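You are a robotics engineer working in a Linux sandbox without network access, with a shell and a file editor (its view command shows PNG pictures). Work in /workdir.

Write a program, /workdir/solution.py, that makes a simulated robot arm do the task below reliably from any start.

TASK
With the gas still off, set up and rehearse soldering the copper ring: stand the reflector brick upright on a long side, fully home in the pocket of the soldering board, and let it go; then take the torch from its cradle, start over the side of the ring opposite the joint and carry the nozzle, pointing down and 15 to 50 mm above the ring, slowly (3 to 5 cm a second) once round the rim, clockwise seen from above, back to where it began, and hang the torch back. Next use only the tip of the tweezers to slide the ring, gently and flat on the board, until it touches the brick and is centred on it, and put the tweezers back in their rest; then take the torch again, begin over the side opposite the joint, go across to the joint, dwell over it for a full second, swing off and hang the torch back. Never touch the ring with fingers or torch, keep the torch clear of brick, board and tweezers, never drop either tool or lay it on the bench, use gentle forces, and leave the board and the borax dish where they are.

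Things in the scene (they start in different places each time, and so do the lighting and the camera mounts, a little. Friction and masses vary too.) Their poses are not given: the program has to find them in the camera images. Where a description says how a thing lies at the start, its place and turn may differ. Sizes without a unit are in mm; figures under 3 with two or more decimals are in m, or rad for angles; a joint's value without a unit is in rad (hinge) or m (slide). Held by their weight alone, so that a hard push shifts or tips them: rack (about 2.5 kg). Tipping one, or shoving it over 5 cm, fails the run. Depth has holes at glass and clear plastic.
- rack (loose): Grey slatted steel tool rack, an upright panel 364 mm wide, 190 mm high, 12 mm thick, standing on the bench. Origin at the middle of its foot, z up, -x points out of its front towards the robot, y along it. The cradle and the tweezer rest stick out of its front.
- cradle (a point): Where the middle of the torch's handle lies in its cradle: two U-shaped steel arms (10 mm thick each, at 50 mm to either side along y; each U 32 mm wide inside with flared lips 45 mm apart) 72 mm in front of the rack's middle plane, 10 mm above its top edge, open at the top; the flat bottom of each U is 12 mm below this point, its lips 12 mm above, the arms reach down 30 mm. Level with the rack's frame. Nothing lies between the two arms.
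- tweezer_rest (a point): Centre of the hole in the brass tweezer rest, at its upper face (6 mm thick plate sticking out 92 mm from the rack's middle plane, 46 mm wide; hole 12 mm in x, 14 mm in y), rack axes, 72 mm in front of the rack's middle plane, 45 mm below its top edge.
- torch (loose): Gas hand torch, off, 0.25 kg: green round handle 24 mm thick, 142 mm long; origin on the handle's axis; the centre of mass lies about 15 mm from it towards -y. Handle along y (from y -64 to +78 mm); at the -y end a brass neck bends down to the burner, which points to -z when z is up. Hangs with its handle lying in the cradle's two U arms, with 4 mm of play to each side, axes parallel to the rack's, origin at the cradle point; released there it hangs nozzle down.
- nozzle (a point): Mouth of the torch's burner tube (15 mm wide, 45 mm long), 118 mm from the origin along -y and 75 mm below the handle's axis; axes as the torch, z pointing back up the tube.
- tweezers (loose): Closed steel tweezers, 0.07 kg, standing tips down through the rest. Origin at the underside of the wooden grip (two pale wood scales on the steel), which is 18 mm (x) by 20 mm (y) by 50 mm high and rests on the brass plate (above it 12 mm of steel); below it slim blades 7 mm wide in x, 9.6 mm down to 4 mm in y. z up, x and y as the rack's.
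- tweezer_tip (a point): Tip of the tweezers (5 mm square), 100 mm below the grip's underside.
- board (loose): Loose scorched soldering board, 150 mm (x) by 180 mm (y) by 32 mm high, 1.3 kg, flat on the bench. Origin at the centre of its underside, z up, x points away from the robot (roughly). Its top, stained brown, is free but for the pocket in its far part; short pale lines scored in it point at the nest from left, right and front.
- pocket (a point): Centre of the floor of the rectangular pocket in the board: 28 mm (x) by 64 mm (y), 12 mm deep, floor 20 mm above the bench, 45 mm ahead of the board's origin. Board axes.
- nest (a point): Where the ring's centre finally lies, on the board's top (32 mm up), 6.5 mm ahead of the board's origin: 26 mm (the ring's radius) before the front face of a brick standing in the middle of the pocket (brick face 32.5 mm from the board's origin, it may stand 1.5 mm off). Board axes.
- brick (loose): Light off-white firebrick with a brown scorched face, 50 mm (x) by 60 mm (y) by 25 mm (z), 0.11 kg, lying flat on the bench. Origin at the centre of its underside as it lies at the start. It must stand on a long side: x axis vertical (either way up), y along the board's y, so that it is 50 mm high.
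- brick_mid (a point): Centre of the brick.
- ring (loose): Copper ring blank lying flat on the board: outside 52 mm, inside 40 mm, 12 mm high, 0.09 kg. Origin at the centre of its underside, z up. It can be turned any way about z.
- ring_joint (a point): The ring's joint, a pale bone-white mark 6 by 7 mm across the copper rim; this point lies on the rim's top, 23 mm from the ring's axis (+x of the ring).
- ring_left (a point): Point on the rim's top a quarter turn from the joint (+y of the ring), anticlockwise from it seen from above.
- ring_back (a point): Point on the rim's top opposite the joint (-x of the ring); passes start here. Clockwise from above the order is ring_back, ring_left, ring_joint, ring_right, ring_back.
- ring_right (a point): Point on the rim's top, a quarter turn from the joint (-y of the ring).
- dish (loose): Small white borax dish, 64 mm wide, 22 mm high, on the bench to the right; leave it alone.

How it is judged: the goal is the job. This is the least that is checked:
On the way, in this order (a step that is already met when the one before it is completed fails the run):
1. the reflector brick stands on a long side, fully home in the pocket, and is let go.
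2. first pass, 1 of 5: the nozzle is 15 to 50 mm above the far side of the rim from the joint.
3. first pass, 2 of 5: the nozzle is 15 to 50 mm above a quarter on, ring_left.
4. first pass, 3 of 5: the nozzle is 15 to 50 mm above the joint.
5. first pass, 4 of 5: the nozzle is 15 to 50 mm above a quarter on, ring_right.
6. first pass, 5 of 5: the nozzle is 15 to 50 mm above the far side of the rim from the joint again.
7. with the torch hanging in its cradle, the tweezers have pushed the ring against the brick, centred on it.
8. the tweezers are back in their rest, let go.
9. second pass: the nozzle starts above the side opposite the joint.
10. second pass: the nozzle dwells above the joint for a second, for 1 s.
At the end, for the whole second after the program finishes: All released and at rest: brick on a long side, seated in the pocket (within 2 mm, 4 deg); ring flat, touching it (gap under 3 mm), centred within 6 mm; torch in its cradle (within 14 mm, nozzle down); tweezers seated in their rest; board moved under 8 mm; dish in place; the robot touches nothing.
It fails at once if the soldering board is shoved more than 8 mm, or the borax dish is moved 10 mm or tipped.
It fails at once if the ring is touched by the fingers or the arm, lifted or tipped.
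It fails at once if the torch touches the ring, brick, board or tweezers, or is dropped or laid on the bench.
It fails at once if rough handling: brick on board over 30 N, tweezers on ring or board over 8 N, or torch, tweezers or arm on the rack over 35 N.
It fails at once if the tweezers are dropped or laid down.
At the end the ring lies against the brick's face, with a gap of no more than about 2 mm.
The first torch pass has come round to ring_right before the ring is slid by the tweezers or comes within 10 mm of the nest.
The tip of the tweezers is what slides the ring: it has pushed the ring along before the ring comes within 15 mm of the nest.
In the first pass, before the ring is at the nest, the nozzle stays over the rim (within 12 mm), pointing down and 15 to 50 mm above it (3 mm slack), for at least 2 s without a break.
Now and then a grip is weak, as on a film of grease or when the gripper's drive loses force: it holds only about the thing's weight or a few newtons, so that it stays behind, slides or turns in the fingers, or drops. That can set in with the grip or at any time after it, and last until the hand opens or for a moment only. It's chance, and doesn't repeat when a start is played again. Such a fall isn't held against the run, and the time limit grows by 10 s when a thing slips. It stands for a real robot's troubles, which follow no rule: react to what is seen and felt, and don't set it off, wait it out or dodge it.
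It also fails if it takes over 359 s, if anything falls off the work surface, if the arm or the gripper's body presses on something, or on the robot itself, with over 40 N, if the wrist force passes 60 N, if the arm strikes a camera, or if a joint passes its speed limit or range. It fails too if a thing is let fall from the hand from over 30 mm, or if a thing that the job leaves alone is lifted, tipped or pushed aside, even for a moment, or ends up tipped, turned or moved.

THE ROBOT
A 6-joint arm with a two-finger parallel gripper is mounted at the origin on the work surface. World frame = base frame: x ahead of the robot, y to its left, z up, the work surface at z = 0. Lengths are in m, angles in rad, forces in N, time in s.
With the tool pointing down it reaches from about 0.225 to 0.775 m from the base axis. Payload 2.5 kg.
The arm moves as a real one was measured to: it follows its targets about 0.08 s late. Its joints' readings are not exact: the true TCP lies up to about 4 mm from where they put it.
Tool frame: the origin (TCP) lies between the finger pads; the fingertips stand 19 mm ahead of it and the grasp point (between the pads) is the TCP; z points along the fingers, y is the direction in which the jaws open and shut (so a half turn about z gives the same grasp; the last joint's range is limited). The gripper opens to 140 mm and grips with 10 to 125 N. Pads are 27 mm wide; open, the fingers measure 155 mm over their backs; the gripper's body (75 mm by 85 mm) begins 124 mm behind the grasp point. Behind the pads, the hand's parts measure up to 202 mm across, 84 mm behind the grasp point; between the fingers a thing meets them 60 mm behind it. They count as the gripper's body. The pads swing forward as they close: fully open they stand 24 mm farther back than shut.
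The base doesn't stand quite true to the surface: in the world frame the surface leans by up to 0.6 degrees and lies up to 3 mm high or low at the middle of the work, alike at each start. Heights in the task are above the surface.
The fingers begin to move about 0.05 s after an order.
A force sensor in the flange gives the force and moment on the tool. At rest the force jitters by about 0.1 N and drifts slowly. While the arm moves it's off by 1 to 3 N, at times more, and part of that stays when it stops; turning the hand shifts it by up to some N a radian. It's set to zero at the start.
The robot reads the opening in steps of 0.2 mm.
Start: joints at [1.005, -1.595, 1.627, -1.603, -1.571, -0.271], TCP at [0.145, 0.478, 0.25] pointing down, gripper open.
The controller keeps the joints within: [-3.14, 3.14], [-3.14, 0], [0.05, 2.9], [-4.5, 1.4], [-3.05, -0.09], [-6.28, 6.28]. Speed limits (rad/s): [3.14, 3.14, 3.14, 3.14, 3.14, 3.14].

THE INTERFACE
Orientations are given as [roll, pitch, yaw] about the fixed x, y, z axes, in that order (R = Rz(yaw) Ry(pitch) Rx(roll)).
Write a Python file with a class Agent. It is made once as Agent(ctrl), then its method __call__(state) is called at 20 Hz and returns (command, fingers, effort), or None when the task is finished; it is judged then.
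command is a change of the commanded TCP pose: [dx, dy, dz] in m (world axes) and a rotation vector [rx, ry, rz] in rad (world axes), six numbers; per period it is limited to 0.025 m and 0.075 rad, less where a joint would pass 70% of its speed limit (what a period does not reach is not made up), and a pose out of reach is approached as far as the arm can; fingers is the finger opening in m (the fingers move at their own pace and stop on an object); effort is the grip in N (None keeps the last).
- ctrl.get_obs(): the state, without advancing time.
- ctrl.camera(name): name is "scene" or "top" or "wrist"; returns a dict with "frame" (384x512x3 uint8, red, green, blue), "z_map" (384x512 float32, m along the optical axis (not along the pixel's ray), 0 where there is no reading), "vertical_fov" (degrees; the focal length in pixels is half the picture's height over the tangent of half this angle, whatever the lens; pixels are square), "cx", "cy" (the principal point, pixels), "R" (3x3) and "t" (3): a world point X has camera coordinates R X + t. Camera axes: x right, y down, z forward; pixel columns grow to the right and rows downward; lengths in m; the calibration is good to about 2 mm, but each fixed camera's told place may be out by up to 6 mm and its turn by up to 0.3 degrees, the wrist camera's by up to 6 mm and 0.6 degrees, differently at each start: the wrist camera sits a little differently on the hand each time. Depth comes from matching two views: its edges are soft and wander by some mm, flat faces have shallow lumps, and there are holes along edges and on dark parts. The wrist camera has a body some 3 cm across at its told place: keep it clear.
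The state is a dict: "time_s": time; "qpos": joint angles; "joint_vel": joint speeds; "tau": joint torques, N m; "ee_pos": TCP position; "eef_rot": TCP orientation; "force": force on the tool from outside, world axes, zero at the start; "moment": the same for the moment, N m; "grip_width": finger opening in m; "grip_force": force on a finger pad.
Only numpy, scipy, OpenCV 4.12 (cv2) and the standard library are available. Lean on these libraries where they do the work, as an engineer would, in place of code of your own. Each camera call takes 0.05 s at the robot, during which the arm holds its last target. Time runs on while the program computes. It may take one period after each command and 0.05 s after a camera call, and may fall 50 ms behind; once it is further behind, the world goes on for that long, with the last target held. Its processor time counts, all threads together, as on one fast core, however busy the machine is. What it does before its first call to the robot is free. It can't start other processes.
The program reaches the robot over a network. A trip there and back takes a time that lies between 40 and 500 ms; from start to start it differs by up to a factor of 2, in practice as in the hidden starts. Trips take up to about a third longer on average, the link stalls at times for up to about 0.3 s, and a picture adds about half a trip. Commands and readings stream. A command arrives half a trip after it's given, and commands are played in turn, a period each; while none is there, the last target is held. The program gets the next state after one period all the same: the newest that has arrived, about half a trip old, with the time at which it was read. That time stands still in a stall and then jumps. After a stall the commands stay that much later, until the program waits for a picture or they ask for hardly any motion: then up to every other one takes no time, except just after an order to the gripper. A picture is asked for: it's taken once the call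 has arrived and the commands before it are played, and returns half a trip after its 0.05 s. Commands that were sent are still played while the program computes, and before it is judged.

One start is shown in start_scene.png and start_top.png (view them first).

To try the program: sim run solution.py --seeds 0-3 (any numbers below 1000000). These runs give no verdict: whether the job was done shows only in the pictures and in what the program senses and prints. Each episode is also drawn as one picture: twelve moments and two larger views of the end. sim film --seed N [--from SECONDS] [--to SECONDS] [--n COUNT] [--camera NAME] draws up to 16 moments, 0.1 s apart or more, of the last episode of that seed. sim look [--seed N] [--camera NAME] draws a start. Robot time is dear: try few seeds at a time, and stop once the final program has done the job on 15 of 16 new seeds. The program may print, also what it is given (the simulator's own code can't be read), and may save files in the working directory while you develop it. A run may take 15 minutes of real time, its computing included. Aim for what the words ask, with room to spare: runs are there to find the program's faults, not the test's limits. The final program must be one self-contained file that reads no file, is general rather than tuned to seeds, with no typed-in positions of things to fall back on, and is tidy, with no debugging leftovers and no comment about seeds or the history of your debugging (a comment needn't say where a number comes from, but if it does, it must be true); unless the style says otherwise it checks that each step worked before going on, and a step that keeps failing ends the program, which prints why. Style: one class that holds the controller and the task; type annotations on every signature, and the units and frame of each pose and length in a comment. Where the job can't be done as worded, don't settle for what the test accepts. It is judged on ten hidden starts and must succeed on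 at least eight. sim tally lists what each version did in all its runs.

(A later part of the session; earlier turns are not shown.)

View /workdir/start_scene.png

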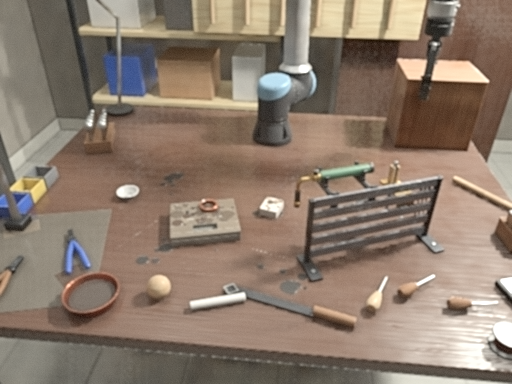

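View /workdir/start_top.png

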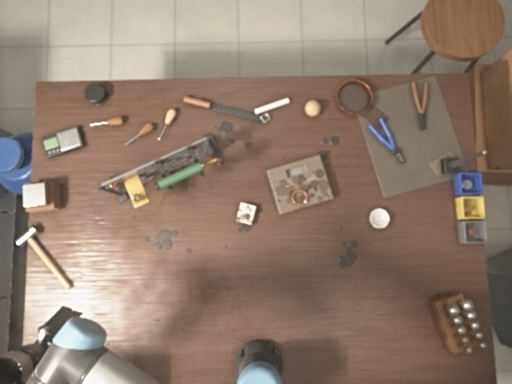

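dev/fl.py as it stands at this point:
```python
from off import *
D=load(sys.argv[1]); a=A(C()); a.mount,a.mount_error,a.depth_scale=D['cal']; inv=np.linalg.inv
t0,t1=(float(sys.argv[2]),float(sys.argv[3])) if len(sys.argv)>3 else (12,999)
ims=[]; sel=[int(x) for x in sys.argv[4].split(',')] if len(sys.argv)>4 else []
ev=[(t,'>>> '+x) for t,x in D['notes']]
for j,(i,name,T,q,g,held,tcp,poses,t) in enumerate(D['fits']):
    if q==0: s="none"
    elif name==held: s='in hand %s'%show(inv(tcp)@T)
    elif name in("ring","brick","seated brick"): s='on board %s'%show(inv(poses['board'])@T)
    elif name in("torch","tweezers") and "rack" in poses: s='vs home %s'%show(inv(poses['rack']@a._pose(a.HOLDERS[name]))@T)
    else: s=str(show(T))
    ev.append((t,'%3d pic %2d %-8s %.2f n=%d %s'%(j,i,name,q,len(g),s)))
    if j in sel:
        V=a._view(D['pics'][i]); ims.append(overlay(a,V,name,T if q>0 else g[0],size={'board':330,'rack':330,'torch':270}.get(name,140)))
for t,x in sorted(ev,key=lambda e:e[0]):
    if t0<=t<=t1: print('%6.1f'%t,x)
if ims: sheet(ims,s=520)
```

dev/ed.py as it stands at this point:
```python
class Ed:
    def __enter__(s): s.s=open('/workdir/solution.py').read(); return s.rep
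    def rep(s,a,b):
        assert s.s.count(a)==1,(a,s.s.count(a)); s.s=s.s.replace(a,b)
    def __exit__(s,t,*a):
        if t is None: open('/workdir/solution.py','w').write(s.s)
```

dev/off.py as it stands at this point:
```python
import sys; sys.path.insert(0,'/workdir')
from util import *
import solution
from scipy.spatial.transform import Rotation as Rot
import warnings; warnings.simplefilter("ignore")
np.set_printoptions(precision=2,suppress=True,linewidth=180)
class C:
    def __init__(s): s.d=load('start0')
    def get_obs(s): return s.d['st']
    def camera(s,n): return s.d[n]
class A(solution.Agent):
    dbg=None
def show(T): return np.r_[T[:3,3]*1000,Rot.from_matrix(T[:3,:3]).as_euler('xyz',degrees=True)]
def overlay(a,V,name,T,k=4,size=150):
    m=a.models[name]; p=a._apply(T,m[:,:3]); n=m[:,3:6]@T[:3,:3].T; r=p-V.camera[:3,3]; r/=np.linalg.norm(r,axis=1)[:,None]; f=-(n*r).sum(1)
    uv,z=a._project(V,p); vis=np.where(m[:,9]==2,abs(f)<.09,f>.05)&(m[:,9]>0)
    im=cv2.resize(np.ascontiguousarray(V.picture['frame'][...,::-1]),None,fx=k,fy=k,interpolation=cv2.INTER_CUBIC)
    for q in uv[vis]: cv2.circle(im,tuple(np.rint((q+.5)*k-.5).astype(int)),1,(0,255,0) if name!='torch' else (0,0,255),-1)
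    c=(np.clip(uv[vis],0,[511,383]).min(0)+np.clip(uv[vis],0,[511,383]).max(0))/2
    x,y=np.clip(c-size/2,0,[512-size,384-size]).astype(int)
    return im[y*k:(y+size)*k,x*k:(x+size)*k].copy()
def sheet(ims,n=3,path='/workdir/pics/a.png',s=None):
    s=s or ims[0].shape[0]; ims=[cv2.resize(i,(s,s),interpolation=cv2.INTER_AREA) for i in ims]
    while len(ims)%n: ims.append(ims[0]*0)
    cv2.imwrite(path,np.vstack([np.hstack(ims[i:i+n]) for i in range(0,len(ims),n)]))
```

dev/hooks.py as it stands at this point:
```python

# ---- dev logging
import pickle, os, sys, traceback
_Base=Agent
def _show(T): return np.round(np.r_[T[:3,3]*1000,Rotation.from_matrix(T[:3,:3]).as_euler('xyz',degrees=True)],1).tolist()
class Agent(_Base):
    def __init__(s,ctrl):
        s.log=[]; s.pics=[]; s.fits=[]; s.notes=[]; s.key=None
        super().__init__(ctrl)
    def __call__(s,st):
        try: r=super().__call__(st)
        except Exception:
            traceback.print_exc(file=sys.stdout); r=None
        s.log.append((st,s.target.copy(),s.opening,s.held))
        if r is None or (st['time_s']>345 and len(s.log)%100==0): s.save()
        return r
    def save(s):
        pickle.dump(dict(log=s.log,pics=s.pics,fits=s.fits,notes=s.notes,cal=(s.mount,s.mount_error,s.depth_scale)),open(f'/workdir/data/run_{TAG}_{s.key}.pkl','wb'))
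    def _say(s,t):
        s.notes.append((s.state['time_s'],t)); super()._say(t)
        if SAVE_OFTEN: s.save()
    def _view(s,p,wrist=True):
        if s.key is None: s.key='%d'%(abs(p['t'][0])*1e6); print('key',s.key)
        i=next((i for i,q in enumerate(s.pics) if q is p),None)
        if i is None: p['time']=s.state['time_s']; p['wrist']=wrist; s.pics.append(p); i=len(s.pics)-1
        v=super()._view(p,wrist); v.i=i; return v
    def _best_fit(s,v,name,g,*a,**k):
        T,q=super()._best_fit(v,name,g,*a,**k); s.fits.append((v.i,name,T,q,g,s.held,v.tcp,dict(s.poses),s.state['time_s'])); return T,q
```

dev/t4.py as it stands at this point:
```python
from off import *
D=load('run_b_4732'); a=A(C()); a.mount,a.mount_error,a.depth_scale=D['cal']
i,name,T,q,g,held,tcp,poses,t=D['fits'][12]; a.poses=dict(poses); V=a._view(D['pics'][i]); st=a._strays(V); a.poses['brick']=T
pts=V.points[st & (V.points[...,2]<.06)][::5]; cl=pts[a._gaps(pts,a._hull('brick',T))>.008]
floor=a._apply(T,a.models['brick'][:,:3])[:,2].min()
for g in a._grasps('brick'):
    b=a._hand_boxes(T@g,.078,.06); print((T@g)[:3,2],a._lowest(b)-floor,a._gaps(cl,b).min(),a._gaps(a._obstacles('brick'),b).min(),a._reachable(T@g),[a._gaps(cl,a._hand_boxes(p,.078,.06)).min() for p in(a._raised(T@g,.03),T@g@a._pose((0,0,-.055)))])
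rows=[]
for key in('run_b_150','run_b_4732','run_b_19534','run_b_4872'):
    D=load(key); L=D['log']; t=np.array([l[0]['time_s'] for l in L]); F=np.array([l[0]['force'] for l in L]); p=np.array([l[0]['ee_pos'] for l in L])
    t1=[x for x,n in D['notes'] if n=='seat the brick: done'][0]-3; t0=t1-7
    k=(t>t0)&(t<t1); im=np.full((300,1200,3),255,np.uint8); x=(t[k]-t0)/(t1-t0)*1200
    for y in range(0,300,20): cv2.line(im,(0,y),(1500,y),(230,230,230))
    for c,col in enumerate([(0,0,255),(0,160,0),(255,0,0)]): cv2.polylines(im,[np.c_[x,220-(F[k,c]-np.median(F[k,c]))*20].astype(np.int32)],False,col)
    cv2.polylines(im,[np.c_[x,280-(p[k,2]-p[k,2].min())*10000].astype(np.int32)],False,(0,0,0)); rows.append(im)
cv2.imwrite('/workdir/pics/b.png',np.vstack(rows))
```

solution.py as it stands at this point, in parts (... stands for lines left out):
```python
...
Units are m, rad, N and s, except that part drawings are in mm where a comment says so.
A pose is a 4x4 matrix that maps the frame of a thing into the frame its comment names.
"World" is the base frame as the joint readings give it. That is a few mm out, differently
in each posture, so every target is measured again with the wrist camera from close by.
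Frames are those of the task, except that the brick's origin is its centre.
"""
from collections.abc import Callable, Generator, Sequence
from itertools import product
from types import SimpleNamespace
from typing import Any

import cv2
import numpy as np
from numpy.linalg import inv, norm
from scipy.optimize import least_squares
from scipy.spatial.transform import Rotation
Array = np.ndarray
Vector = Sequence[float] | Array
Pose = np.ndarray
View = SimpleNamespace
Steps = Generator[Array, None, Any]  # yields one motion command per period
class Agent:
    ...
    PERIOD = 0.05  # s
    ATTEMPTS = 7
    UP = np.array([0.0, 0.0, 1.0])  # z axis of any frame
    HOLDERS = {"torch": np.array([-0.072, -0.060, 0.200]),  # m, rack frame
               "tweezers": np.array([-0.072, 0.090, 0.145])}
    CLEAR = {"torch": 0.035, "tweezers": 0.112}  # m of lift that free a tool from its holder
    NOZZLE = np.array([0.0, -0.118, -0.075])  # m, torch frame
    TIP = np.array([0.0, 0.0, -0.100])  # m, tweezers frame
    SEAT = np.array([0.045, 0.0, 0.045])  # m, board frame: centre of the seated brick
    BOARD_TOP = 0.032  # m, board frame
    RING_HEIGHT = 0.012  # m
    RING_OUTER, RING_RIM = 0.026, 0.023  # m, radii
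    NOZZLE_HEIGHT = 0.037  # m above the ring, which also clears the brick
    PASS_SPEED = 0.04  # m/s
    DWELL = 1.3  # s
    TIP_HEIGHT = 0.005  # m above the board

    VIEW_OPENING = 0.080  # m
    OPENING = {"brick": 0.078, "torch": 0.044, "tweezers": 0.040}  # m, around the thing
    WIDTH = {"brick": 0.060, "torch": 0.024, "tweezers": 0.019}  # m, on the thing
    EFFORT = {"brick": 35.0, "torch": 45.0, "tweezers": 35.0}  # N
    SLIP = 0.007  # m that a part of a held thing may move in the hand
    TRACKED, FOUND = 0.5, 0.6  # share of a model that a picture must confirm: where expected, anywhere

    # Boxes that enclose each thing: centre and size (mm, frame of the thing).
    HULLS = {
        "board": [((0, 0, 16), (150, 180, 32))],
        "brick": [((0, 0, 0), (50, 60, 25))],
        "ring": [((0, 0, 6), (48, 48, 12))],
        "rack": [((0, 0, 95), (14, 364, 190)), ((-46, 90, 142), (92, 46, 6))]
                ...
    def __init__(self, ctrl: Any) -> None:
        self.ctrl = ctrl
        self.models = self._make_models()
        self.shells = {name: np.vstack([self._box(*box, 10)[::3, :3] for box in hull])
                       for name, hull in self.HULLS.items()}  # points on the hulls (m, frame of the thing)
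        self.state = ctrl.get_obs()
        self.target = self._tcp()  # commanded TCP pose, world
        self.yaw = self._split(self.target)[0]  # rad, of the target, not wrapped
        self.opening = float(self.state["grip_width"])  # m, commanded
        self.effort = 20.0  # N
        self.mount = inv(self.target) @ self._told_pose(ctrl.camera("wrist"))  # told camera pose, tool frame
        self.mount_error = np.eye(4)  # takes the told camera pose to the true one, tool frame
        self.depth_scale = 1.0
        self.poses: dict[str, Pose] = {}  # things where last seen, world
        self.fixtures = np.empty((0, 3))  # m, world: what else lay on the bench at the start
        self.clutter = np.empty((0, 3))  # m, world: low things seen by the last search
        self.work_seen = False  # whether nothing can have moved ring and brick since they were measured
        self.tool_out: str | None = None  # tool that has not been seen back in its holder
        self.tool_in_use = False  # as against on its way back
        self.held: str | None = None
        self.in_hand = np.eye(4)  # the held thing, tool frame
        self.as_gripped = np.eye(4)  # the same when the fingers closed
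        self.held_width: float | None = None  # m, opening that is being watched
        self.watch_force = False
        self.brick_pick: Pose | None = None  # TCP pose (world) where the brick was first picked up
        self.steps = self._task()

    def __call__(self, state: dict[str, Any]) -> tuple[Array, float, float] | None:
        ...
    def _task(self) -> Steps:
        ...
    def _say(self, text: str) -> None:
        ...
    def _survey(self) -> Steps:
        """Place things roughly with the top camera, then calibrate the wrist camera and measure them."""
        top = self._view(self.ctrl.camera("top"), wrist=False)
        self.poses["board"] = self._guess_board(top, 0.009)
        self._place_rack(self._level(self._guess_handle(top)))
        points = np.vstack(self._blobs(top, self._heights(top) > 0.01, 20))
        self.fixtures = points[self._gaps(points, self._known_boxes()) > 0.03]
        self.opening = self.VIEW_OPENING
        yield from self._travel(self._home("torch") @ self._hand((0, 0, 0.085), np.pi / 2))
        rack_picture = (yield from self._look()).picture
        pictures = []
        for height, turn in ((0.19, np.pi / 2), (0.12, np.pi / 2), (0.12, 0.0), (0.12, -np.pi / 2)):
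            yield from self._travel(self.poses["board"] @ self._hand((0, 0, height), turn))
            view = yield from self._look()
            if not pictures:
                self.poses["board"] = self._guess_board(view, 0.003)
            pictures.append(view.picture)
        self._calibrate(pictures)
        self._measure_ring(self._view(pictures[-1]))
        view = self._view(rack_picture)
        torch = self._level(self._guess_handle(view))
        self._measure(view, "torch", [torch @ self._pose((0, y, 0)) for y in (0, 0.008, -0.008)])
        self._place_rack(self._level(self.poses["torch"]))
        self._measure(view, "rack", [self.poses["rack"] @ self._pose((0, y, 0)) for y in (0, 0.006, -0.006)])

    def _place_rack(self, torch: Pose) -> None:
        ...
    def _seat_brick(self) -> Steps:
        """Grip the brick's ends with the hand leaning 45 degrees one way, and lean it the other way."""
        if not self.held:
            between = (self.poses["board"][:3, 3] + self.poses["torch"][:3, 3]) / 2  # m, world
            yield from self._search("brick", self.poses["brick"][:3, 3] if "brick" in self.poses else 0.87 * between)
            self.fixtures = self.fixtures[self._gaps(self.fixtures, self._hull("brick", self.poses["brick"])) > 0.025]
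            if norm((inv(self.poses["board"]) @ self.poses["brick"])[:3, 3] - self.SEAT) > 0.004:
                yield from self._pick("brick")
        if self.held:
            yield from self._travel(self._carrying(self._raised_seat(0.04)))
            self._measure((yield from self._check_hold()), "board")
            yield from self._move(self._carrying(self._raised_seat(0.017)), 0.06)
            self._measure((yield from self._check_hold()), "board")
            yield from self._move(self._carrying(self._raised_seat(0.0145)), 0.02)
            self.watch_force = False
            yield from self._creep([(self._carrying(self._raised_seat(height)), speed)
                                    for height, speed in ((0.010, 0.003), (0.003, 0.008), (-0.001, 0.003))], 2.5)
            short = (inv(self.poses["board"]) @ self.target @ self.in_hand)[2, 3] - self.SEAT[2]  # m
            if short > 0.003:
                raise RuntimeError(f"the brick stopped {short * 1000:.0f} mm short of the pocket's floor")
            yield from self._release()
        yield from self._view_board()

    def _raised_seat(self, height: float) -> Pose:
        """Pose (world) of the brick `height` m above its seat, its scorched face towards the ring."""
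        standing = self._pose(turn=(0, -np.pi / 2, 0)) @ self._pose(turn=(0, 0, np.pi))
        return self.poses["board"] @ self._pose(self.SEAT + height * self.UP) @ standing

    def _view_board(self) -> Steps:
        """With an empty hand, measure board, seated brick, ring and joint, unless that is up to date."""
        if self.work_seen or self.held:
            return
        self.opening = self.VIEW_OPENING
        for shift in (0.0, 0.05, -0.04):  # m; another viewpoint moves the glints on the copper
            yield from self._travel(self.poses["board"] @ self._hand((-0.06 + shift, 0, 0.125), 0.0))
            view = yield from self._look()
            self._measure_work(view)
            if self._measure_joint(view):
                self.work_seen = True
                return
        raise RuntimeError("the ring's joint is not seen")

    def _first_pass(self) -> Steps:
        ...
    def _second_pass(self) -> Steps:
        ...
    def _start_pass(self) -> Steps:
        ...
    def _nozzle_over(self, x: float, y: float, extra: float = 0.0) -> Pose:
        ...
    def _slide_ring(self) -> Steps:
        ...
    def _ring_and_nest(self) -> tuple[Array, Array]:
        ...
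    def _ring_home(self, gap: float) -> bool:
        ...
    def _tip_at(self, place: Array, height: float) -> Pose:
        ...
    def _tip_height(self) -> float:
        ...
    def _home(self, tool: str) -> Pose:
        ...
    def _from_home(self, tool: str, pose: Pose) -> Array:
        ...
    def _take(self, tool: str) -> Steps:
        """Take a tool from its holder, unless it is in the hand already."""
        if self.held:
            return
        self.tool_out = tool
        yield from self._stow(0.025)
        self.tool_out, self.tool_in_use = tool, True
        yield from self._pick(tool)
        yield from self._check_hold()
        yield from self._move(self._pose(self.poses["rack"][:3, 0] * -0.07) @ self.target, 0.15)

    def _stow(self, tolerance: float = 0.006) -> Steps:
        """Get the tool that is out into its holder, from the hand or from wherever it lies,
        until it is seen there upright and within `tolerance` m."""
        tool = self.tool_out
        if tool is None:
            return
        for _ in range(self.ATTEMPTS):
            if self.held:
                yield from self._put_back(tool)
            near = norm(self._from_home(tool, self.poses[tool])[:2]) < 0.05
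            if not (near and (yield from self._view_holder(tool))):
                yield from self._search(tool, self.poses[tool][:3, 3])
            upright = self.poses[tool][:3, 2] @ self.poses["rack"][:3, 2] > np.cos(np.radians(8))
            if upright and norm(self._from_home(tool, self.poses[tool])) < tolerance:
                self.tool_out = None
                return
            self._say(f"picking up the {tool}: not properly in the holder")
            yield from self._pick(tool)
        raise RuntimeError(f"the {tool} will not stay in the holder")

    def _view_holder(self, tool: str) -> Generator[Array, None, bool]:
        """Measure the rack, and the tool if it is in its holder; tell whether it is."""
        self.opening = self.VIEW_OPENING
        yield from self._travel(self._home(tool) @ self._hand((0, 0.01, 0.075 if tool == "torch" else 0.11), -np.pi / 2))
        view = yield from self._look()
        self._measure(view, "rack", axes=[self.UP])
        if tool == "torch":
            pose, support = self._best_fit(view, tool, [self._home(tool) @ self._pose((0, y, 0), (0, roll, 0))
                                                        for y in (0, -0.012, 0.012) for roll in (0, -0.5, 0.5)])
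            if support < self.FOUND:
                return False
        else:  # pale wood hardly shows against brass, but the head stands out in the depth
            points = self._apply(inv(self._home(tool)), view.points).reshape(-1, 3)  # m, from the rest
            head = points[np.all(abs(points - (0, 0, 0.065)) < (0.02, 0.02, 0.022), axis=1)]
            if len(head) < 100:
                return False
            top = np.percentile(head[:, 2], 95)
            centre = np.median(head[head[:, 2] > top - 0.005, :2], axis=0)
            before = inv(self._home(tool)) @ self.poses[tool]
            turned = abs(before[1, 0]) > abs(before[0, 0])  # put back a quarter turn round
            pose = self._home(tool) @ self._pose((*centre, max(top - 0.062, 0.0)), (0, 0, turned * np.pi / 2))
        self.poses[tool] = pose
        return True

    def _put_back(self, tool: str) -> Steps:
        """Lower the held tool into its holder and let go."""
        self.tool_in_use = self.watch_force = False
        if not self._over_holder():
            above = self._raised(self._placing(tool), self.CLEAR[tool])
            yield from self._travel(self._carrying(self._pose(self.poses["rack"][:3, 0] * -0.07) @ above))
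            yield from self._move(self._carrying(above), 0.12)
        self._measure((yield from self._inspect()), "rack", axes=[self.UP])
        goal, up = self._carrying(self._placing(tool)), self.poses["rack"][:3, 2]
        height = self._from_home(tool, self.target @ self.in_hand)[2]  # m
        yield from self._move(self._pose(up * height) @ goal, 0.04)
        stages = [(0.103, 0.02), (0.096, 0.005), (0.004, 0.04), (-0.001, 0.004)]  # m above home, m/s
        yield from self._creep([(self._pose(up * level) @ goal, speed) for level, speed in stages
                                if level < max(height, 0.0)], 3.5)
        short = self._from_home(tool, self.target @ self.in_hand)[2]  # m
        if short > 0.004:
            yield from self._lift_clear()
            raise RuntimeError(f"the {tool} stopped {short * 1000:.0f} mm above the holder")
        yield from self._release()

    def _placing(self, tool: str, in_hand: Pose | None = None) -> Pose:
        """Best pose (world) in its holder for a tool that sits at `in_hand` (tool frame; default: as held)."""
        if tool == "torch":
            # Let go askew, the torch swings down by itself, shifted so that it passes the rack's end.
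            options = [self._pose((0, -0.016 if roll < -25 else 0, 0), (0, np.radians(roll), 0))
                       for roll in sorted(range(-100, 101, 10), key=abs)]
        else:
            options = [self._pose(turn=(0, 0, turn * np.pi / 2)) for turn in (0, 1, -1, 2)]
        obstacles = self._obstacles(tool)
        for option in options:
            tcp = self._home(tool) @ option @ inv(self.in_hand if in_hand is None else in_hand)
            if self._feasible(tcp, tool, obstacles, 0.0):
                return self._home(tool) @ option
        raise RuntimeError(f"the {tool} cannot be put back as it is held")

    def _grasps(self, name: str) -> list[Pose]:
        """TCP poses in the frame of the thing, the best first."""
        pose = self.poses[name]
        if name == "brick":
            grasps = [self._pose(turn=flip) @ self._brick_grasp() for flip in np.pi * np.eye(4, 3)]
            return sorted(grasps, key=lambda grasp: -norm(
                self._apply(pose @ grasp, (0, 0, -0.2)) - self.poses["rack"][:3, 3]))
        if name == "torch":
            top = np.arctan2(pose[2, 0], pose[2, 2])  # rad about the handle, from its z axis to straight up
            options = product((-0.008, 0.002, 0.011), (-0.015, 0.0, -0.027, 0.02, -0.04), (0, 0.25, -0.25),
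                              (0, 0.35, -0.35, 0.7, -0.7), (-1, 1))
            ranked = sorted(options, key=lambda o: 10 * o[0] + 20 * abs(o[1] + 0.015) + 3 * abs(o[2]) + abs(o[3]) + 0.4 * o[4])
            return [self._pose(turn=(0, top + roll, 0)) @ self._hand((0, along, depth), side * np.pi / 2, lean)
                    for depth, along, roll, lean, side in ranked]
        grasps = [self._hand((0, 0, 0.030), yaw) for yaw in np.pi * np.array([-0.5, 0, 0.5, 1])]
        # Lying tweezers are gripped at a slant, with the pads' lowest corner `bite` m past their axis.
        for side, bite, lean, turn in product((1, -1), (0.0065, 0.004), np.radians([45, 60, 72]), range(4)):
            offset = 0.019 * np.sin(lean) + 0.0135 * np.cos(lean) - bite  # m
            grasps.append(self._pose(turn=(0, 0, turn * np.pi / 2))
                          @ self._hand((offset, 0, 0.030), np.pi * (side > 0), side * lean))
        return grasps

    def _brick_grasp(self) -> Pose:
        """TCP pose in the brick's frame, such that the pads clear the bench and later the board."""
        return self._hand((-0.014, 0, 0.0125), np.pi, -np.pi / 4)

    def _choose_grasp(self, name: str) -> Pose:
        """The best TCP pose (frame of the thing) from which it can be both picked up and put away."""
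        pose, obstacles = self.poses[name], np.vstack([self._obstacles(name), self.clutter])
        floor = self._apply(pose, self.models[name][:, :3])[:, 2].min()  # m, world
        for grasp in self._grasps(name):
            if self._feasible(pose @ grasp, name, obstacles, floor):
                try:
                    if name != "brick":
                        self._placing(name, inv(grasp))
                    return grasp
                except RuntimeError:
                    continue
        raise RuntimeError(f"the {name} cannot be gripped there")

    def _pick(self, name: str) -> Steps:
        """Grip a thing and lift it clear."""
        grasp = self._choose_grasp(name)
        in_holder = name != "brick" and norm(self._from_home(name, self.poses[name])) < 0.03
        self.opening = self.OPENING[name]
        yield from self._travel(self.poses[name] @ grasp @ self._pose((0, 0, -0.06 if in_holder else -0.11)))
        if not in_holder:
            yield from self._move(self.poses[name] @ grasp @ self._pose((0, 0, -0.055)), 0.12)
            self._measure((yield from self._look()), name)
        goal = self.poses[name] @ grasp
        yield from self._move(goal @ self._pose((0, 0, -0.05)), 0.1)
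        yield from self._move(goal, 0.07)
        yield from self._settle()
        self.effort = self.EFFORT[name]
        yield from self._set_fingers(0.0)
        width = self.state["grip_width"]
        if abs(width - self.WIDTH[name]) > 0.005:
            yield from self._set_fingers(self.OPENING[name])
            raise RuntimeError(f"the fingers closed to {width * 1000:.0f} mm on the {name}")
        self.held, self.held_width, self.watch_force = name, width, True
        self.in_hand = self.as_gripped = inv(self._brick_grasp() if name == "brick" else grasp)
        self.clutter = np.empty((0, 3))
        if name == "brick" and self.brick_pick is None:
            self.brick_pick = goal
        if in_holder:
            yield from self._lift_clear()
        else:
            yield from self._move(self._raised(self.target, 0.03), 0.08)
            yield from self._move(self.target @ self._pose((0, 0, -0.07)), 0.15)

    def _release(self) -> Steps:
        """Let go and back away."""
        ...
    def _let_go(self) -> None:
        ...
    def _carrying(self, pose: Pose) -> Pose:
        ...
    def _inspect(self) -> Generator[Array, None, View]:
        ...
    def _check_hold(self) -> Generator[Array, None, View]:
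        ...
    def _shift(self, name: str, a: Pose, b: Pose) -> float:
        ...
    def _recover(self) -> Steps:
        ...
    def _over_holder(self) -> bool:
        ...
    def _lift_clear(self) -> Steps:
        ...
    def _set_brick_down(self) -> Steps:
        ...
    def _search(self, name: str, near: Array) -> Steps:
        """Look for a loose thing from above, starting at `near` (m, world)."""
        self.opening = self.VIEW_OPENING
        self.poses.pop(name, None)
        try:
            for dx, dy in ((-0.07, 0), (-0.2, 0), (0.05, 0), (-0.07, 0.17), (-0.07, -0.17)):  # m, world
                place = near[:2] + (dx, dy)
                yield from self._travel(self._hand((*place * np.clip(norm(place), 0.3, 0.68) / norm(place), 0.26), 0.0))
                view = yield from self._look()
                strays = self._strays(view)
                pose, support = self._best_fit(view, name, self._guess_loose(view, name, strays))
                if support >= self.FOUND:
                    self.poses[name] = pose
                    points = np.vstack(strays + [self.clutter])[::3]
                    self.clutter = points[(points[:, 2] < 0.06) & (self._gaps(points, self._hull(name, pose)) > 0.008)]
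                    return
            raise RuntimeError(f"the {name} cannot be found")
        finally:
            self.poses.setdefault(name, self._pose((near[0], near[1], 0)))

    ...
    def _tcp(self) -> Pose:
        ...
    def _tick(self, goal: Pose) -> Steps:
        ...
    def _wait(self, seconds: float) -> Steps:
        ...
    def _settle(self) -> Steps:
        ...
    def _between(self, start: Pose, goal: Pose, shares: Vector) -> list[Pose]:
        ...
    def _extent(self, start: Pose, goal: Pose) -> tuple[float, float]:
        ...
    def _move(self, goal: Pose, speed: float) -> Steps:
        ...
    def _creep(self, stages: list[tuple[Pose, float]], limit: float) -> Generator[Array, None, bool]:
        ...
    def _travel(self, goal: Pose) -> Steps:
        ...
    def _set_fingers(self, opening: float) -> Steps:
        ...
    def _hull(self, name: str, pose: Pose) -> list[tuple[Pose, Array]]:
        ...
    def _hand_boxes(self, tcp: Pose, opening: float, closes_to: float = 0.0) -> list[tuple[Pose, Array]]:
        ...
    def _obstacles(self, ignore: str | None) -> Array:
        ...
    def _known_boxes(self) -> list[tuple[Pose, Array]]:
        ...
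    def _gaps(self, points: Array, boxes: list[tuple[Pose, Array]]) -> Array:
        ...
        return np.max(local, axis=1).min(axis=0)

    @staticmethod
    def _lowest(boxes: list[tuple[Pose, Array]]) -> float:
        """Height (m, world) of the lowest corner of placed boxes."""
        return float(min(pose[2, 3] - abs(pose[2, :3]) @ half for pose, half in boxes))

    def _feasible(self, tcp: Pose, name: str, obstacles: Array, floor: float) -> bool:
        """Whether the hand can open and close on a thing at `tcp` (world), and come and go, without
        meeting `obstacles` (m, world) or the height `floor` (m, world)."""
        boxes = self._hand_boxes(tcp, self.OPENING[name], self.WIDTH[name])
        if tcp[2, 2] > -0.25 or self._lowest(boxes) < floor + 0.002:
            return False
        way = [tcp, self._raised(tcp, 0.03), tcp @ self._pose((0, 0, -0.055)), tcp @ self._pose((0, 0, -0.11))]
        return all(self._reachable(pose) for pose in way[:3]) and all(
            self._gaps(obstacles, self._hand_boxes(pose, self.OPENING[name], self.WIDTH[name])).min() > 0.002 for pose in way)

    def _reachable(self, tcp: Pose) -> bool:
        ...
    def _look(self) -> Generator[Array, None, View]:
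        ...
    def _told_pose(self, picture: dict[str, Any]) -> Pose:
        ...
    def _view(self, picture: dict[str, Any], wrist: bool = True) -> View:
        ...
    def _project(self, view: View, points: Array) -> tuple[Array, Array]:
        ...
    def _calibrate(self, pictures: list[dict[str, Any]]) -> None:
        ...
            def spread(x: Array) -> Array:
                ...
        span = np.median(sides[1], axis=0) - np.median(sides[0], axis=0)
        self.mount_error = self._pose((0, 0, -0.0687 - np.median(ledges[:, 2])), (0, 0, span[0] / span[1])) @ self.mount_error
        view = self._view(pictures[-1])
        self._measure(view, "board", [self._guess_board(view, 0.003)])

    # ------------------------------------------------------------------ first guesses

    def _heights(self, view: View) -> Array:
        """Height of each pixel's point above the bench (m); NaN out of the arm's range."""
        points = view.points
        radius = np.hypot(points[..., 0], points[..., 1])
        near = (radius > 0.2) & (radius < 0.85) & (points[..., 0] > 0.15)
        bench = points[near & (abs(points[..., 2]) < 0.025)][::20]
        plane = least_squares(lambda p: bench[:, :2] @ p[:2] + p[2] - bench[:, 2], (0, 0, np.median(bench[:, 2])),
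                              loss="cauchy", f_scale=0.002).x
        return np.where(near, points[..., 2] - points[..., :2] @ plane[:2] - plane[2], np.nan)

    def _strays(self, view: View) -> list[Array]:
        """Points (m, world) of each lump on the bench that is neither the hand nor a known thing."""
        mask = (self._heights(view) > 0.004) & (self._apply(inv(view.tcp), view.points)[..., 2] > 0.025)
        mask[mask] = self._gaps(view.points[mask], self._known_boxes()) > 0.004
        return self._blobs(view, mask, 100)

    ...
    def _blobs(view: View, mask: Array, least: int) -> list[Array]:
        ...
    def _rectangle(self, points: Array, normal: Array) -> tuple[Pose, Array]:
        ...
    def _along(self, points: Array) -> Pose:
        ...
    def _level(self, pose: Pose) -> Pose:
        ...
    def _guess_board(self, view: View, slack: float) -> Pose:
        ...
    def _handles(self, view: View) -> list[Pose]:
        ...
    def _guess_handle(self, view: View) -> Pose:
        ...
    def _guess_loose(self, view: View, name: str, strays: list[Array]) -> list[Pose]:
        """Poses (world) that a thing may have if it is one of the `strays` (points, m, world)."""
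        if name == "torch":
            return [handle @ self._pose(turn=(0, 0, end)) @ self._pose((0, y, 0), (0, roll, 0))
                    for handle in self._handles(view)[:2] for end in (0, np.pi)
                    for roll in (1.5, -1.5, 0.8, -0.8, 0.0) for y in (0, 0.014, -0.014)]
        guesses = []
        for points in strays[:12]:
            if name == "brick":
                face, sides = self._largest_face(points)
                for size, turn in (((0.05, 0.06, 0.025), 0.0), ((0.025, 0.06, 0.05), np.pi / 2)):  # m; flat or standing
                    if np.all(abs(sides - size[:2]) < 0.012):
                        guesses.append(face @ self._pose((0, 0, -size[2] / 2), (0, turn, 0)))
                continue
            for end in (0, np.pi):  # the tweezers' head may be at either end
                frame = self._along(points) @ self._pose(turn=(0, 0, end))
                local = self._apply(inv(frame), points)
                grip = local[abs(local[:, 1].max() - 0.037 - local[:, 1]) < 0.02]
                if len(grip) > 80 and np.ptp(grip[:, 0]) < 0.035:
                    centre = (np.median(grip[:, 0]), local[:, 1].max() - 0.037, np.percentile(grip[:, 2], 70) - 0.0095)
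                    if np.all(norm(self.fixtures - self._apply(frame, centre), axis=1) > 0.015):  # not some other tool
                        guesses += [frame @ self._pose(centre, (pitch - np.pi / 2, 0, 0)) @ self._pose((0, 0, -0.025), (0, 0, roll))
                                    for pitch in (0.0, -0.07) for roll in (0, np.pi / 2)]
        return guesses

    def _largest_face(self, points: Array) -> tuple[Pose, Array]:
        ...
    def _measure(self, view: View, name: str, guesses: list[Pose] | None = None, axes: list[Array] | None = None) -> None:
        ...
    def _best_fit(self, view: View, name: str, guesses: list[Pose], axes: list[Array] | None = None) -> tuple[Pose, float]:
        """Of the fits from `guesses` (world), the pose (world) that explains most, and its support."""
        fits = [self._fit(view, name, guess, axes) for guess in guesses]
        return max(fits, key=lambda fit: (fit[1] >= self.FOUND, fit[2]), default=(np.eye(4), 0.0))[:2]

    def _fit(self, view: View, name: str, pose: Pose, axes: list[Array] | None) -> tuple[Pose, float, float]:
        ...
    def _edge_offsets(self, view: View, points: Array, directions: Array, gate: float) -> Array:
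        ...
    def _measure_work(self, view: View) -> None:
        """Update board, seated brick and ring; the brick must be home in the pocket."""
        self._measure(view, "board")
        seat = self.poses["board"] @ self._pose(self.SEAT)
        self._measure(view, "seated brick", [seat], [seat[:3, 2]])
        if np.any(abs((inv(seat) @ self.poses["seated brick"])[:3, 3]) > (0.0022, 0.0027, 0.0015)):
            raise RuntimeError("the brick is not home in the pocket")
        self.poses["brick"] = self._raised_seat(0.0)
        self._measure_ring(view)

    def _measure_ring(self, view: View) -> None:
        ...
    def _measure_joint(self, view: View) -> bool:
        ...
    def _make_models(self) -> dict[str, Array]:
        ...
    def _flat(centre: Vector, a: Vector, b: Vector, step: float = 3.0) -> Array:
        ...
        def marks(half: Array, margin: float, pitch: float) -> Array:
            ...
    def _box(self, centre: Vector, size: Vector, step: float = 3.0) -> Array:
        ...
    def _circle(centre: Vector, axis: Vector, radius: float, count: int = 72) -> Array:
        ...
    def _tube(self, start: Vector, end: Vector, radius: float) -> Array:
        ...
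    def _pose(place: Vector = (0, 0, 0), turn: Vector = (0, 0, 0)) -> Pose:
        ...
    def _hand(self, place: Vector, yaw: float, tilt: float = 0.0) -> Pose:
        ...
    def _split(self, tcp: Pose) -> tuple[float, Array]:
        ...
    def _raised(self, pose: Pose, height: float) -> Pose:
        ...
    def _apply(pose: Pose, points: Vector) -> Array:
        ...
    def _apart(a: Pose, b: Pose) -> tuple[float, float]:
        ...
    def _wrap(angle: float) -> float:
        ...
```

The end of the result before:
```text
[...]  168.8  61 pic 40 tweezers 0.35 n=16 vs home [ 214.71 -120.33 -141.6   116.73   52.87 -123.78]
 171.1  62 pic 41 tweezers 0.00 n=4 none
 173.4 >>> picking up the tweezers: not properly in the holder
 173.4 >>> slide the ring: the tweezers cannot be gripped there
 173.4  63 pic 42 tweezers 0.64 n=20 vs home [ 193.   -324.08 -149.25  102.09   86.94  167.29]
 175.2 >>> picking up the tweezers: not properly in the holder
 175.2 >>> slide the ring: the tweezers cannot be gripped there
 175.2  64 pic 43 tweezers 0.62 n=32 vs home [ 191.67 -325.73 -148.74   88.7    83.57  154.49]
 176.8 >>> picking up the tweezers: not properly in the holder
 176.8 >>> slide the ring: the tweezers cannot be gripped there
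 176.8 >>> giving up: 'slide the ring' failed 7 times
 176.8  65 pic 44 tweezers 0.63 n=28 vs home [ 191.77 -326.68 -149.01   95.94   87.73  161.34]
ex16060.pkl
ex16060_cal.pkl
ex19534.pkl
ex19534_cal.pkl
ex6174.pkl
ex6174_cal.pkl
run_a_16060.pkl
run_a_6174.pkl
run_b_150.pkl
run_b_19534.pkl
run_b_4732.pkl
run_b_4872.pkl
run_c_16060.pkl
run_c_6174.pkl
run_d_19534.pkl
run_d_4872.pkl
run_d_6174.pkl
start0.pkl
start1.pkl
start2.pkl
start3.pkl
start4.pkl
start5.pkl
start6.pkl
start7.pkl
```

```bash
cd /workdir/dev; python3 fl.py run_d_19534 154 160; python3 - <<'EOF'
from ed import Ed
with Ed() as rep:
    S=lambda: rep.__self__.s
    def span(a,b): i=S().index(a); return S()[i:S().index(b,i)]
    rep('''    TRACKED, FOUND = 0.5, 0.6  # share of a model that a picture must confirm: where expected, anywhere
''','''    TRACKED = 0.5  # share of a model that a picture must confirm where the thing is expected
    FOUND = {"brick": 0.6, "torch": 0.6, "tweezers": 0.68}  # the same when it is searched for
''')
    rep('if support < self.FOUND:','if support < self.FOUND[tool]:')
    rep('if support >= self.FOUND:','if support >= self.FOUND[name]:')
    rep('''        self.fixtures = np.empty''','''        self.bench = np.zeros(3)  # its height is bench @ (x, y, 1) (m, world)
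        self.fixtures = np.empty''')
    rep('''        self.brick_pick: Pose | None = None  # TCP pose (world) where the brick was first picked up
''','''        self.picked_at = np.eye(4)  # TCP pose (world) where the held thing was gripped
''')
    rep(span('''        if self.held:
            yield from self._travel(self._carrying(self._raised_seat''','    def _view_board'),'''        if self.held:
            yield from self._insert_brick()
        yield from self._view_board()

    def _insert_brick(self) -> Steps:
        seat = inv(self.poses["board"]) @ self._placing("brick", self.in_hand)  # board frame

        def above(height: float) -> Pose:
            """TCP pose (world) with the brick `height` m above its seat."""
            return self._carrying(self.poses["board"] @ self._raised(seat, height))

        yield from self._travel(above(0.04))
        self._measure((yield from self._check_hold()), "board")
        yield from self._move(above(0.017), 0.06)
        self._measure((yield from self._check_hold()), "board")
        yield from self._move(above(0.0145), 0.02)
        self.watch_force = False
        yield from self._creep([(above(0.010), 0.003), (above(0.003), 0.008), (above(-0.0007), 0.003)], 2.5)
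        short = self.target[2, 3] - above(0.0)[2, 3]  # m
        if short > 0.003:
            raise RuntimeError(f"the brick stopped {short * 1000:.0f} mm short of the pocket's floor")
        yield from self._release()

''')
    rep('''        self.poses["brick"] = self._raised_seat(0.0)
''','''        self.poses["brick"] = seat @ self._pose(turn=(0, np.pi / 2, 0))
''')
    rep('[:2]) < 0.05\n','[:2]) < 0.15\n')
    rep('self._raised(self._placing(tool), self.CLEAR','self._raised(self._placing(tool, self.in_hand), self.CLEAR')
    rep('self._carrying(self._placing(tool)), self','self._carrying(self._placing(tool, self.in_hand)), self')
    rep(span('    def _placing(','        if name == "torch":\n            top ='),'''    def _placing(self, name: str, in_hand: Pose) -> Pose:
        """Best pose (world) in its holder or pocket for a thing that sits at `in_hand` (tool frame)."""
        if name == "brick":
            seat = self.poses["board"] @ self._pose(self.SEAT, (0, np.pi / 2, 0))
            options = sorted((seat @ flip for flip in self._flips()),
                             key=lambda pose: -(pose @ inv(in_hand))[0, 2])  # rather point away from the robot
        elif name == "torch":
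            # Let go askew, the torch swings down by itself, shifted so that it passes the rack's end.
            options = [self._home(name) @ self._pose((0, -0.016 if roll < -25 else 0, 0), (0, np.radians(roll), 0))
                       for roll in sorted(range(-120, 121, 10), key=abs)]
        else:
            options = [self._home(name) @ self._pose(turn=(0, 0, turn * np.pi / 2)) for turn in (0, 2, 1, -1)]
        obstacles = self._obstacles(name)
        for pose in options:
            if self._feasible(pose @ inv(in_hand), name, obstacles):
                return pose
        raise RuntimeError(f"the {name} cannot be put away as it is held")

    def _flips(self) -> list[Pose]:
        """The turns that leave a box as it is."""
        return [self._pose(turn=turn) for turn in np.pi * np.eye(4, 3)]

    def _grasps(self, name: str) -> list[Pose]:
        """TCP poses in the frame of the thing, the best first."""
        pose = self.poses[name]
        if name == "brick":
            # Near an upper edge, so that the pads clear the bench and later the board; away from the rack.
            slants = [self._hand((x, 0, z), np.pi, -np.radians(lean)) for x, z, lean in (
                (-0.014, 0.0125, 45), (-0.014, 0.015, 45), (-0.014, 0.014, 35), (-0.014, 0.014, 55),
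                (-0.019, 0.012, 45), (-0.014, 0.005, 70), (-0.012, 0.0, 90), (-0.014, 0.012, 25))]  # m, m, degrees
            flips = sorted(self._flips(), key=lambda flip: -norm(
                self._apply(pose @ flip @ slants[0], (0, 0, -0.2)) - self.poses["rack"][:3, 3]))
            return [flip @ slant for group in (slants[:2], slants[2:]) for flip in flips for slant in group]
''')
    rep('product((-0.008, 0.002, 0.011),','product((-0.008, 0.002, 0.010, 0.012),')
    rep(span('    def _brick_grasp(','        self.effort = self.EFFORT'),'''    def _choose_grasp(self, name: str) -> Pose:
        """The best TCP pose (frame of the thing) from which it can be both picked up and put away."""
        obstacles = np.vstack([self._obstacles(name), self.clutter])
        for grasp in self._grasps(name):
            if self._feasible(self.poses[name] @ grasp, name, obstacles):
                with suppress(RuntimeError):
                    self._placing(name, inv(grasp))
                    return grasp
        raise RuntimeError(f"the {name} cannot be gripped there")

    def _pick(self, name: str) -> Steps:
        """Grip a thing and lift it clear."""
        grasp = self._choose_grasp(name)
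        in_holder = name != "brick" and norm(self._from_home(name, self.poses[name])) < 0.03
        self.opening = self.OPENING[name]

        def before(distance: float) -> Pose:
            """TCP pose (world) `distance` m short of the grasp."""
            return self.poses[name] @ grasp @ self._pose((0, 0, -distance))

        if in_holder:
            yield from self._travel(before(0.06))
            yield from self._move(before(0.0), 0.07)
            yield from self._settle()
        else:
            for _ in range(2):  # the closer look may call for another grasp
                yield from self._travel(before(0.11))
                yield from self._move(before(0.055), 0.12)
                view = yield from self._look()
                self._measure_bench(view)
                self._measure(view, name)
                if self._feasible(before(0.0), name, self._obstacles(name)):
                    break
                grasp = self._choose_grasp(name)
            else:
                raise RuntimeError(f"the {name} cannot be gripped there")
            yield from self._move(before(0.05), 0.1)
            yield from self._move(before(0.01), 0.08)
            if not (yield from self._creep([(before(0.0), 0.01)], 4.0)):
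                raise RuntimeError(f"the fingers met something on their way to the {name}")
''')
    rep('from itertools import','from contextlib import suppress\nfrom itertools import')
    rep('''inv(self._brick_grasp() if name == "brick" else grasp)
        self.clutter = np.empty((0, 3))
        if name == "brick" and self.brick_pick is None:
            self.brick_pick = goal
''','''inv(grasp)
        self.picked_at, self.clutter = self.target, np.empty((0, 3))
''')
    rep.__self__.s=S().replace('self.brick_pick','self.picked_at')
    rep('''obstacles: Array, floor: float) -> bool:''','''obstacles: Array) -> bool:''')
    rep('''meeting `obstacles` (m, world) or the height `floor` (m, world)."""''','''meeting the bench or `obstacles` (m, world)."""''')
    rep('self._lowest(boxes) < floor + 0.002','self._lowest(boxes) < self.bench @ (*tcp[:2, 3], 1) + 0.0018')
    rep(span('    def _heights(','    def _strays('),'''    def _measure_bench(self, view: View) -> Array:
        """Update the bench's plane. Returns each pixel's height above it (m); NaN out of the arm's range."""
        points = view.points
        radius = np.hypot(points[..., 0], points[..., 1])
        near = (radius > 0.2) & (radius < 0.85) & (points[..., 0] > 0.15)
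        low = points[near & (abs(points[..., 2]) < 0.025)][::20]
        if len(low) < 100:
            raise RuntimeError("the bench is not seen")
        self.bench = least_squares(lambda p: low[:, :2] @ p[:2] + p[2] - low[:, 2], (0, 0, np.median(low[:, 2])),
                                   loss="cauchy", f_scale=0.001).x
        return np.where(near, points[..., 2] - points[..., :2] @ self.bench[:2] - self.bench[2], np.nan)

''')
    rep.__self__.s=S().replace('self._heights(','self._measure_bench(')
    rep('for roll in (1.5, -1.5, 0.8, -0.8, 0.0) for y in (0, 0.014, -0.014)]','for roll in np.arange(-2.4, 2.5, 0.3) for y in (0, 0.012, -0.012)]')
    rep('''        fits = [self._fit(view, name, guess, axes) for guess in guesses]
        return max(fits, key=lambda fit: (fit[1] >= self.FOUND, fit[2]), default=(np.eye(4), 0.0))[:2]
''','''        fits = [self._fit(view, name, guess, axes) for guess in guesses if not self._sunk(name, guess, 0.02)]
        fits = [fit for fit in fits if not self._sunk(name, fit[0], 0.006)]
        return max(fits, key=lambda fit: (fit[1] >= self.FOUND.get(name, 0), fit[2]), default=(np.eye(4), 0.0))[:2]

    def _sunk(self, name: str, pose: Pose, depth: float) -> bool:
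        """Whether a thing at `pose` (world) would reach over `depth` m into the bench."""
        return bool(self._apply(pose, self.models[name][:, :3])[:, 2].min() < self.bench @ (*pose[:2, 3], 1) - depth)
''')
s=open('hooks.py').read()
s=s.replace("s.state['time_s'])); return T,q","s.state['time_s']))\n        if len(g)>9 and getattr(s,'fired',0) or (getattr(s,'fired',0) and not s.held and name in('torch','tweezers','brick')): s.save()\n        return T,q")
open('hooks.py','w').write(s)
EOF
cat > t5.py <<'EOF'
from off import *
import time; inv=np.linalg.inv
def setup(key,j):
    D=load(key); a=A(C()); a.mount,a.mount_error,a.depth_scale=D['cal']; i,name,T,q,g,held,tcp,poses,t=D['fits'][j]; a.poses=dict(poses); return D,a,a._view(D['pics'][i]),name
if __name__=='__main__':
  for key,j in (('run_d_6174',16),('run_d_6174',17),('run_d_6174',12),('run_b_4732',12),('run_d_4872',24),('run_d_4872',60),('run_d_4872',63),('run_c_16060',32)):
    D,a,V,name=setup(key,j); t=time.time(); st=a._strays(V); g=a._guess_loose(V,name,st); T,q=a._best_fit(V,name,g); print(key,j,name,len(g),show(T),q,time.time()-t)
    if q<.6: continue
    a.poses[name]=T; pts=np.vstack(st)[::3]; a.clutter=pts[(pts[:,2]<.06)&(a._gaps(pts,a._hull(name,T))>.008)]
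    try: G=a._choose_grasp(name); print('   ',show(G),(T@G)[:3,2],(a._placing(name,inv(G))@G)[:3,2],time.time()-t)
    except RuntimeError as e: print(e)
EOF
python3 t5.py
```

```text
 154.1 >>> put the tweezers back: done
 154.1  57 pic 29 rack     0.81 n=1 [646.74 289.69   2.39   0.09   0.64  14.84]
 159.2  58 pic 30 board    0.93 n=1 [ 522.63 -111.44    1.42   -0.07    0.72    8.42]
 159.2  59 pic 30 seated brick 0.95 n=1 on board [44.27  0.21 44.72  0.    0.    1.03]
 159.2  60 pic 30 ring     0.89 n=1 on board [ 6.61 -0.07 31.37 -0.    0.    0.  ]
run_d_6174 16 brick 2 [ 606.93 -238.18   25.12  -41.67   88.25  -59.62] 0.5923076923076923 0.06225323677062988
run_d_6174 17 brick 2 [ 611.78 -239.02   25.37 -138.13   88.98 -155.75] 0.7348484848484849 0.04377412796020508
    [-14.   0.   5. 180.  70. 180.] [-0.34  0.1  -0.94] [ 0.32 -0.05 -0.94] 0.05896496772766113
run_d_6174 12 brick 2 [421.13  27.52  14.83  -0.9    0.71 -87.23] 0.8157894736842105 0.04362773895263672
    [ 14.   -0.   12.5 180.   45.   -0. ] [-0.05  0.71 -0.7 ] [ 0.69 -0.11 -0.72] 0.05320429801940918
run_b_4732 12 brick 1 [417.53 159.13  14.84   1.83  -0.31  80.48] 0.8594470046082949 0.042938947677612305
    [-14.    0.   12.5 180.   45.  180. ] [ 0.1  0.7 -0.7] [ 0.69 -0.05 -0.72] 0.05215191841125488
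run_d_4872 24 torch 102 [ 586.77  201.54  201.13   -0.1   -11.71 -158.55] 0.6704225352112676 1.543379545211792
    [ -1.62   0.    -7.83 168.29   0.   -90.  ] [-0.  0. -1.] [-0.2  -0.07 -0.98] 1.6522588729858398
run_d_4872 60 tweezers 36 [ 539.11  332.52  148.98  -16.02    5.53 -130.61] 0.23333333333333334 0.42555856704711914
run_d_4872 63 tweezers 40 [771.71 339.75  17.85 -98.87  -8.57  29.47] 0.6313725490196078 0.6708774566650391
    [  -0.    -16.48   30.   -180.    -45.     90.  ] [ 0.47 -0.66 -0.58] [ 0.24 -0.66 -0.71] 0.6896979808807373
run_c_16060 32 tweezers 12 [ 502.12   75.32   11.79  -85.6     1.59 -169.9 ] 0.788135593220339 0.2167823314666748
    [  -0.    -16.48   30.   -180.    -45.     90.  ] [-0.09  0.64 -0.76] [ 0.29 -0.64 -0.71] 0.23569369316101074
```

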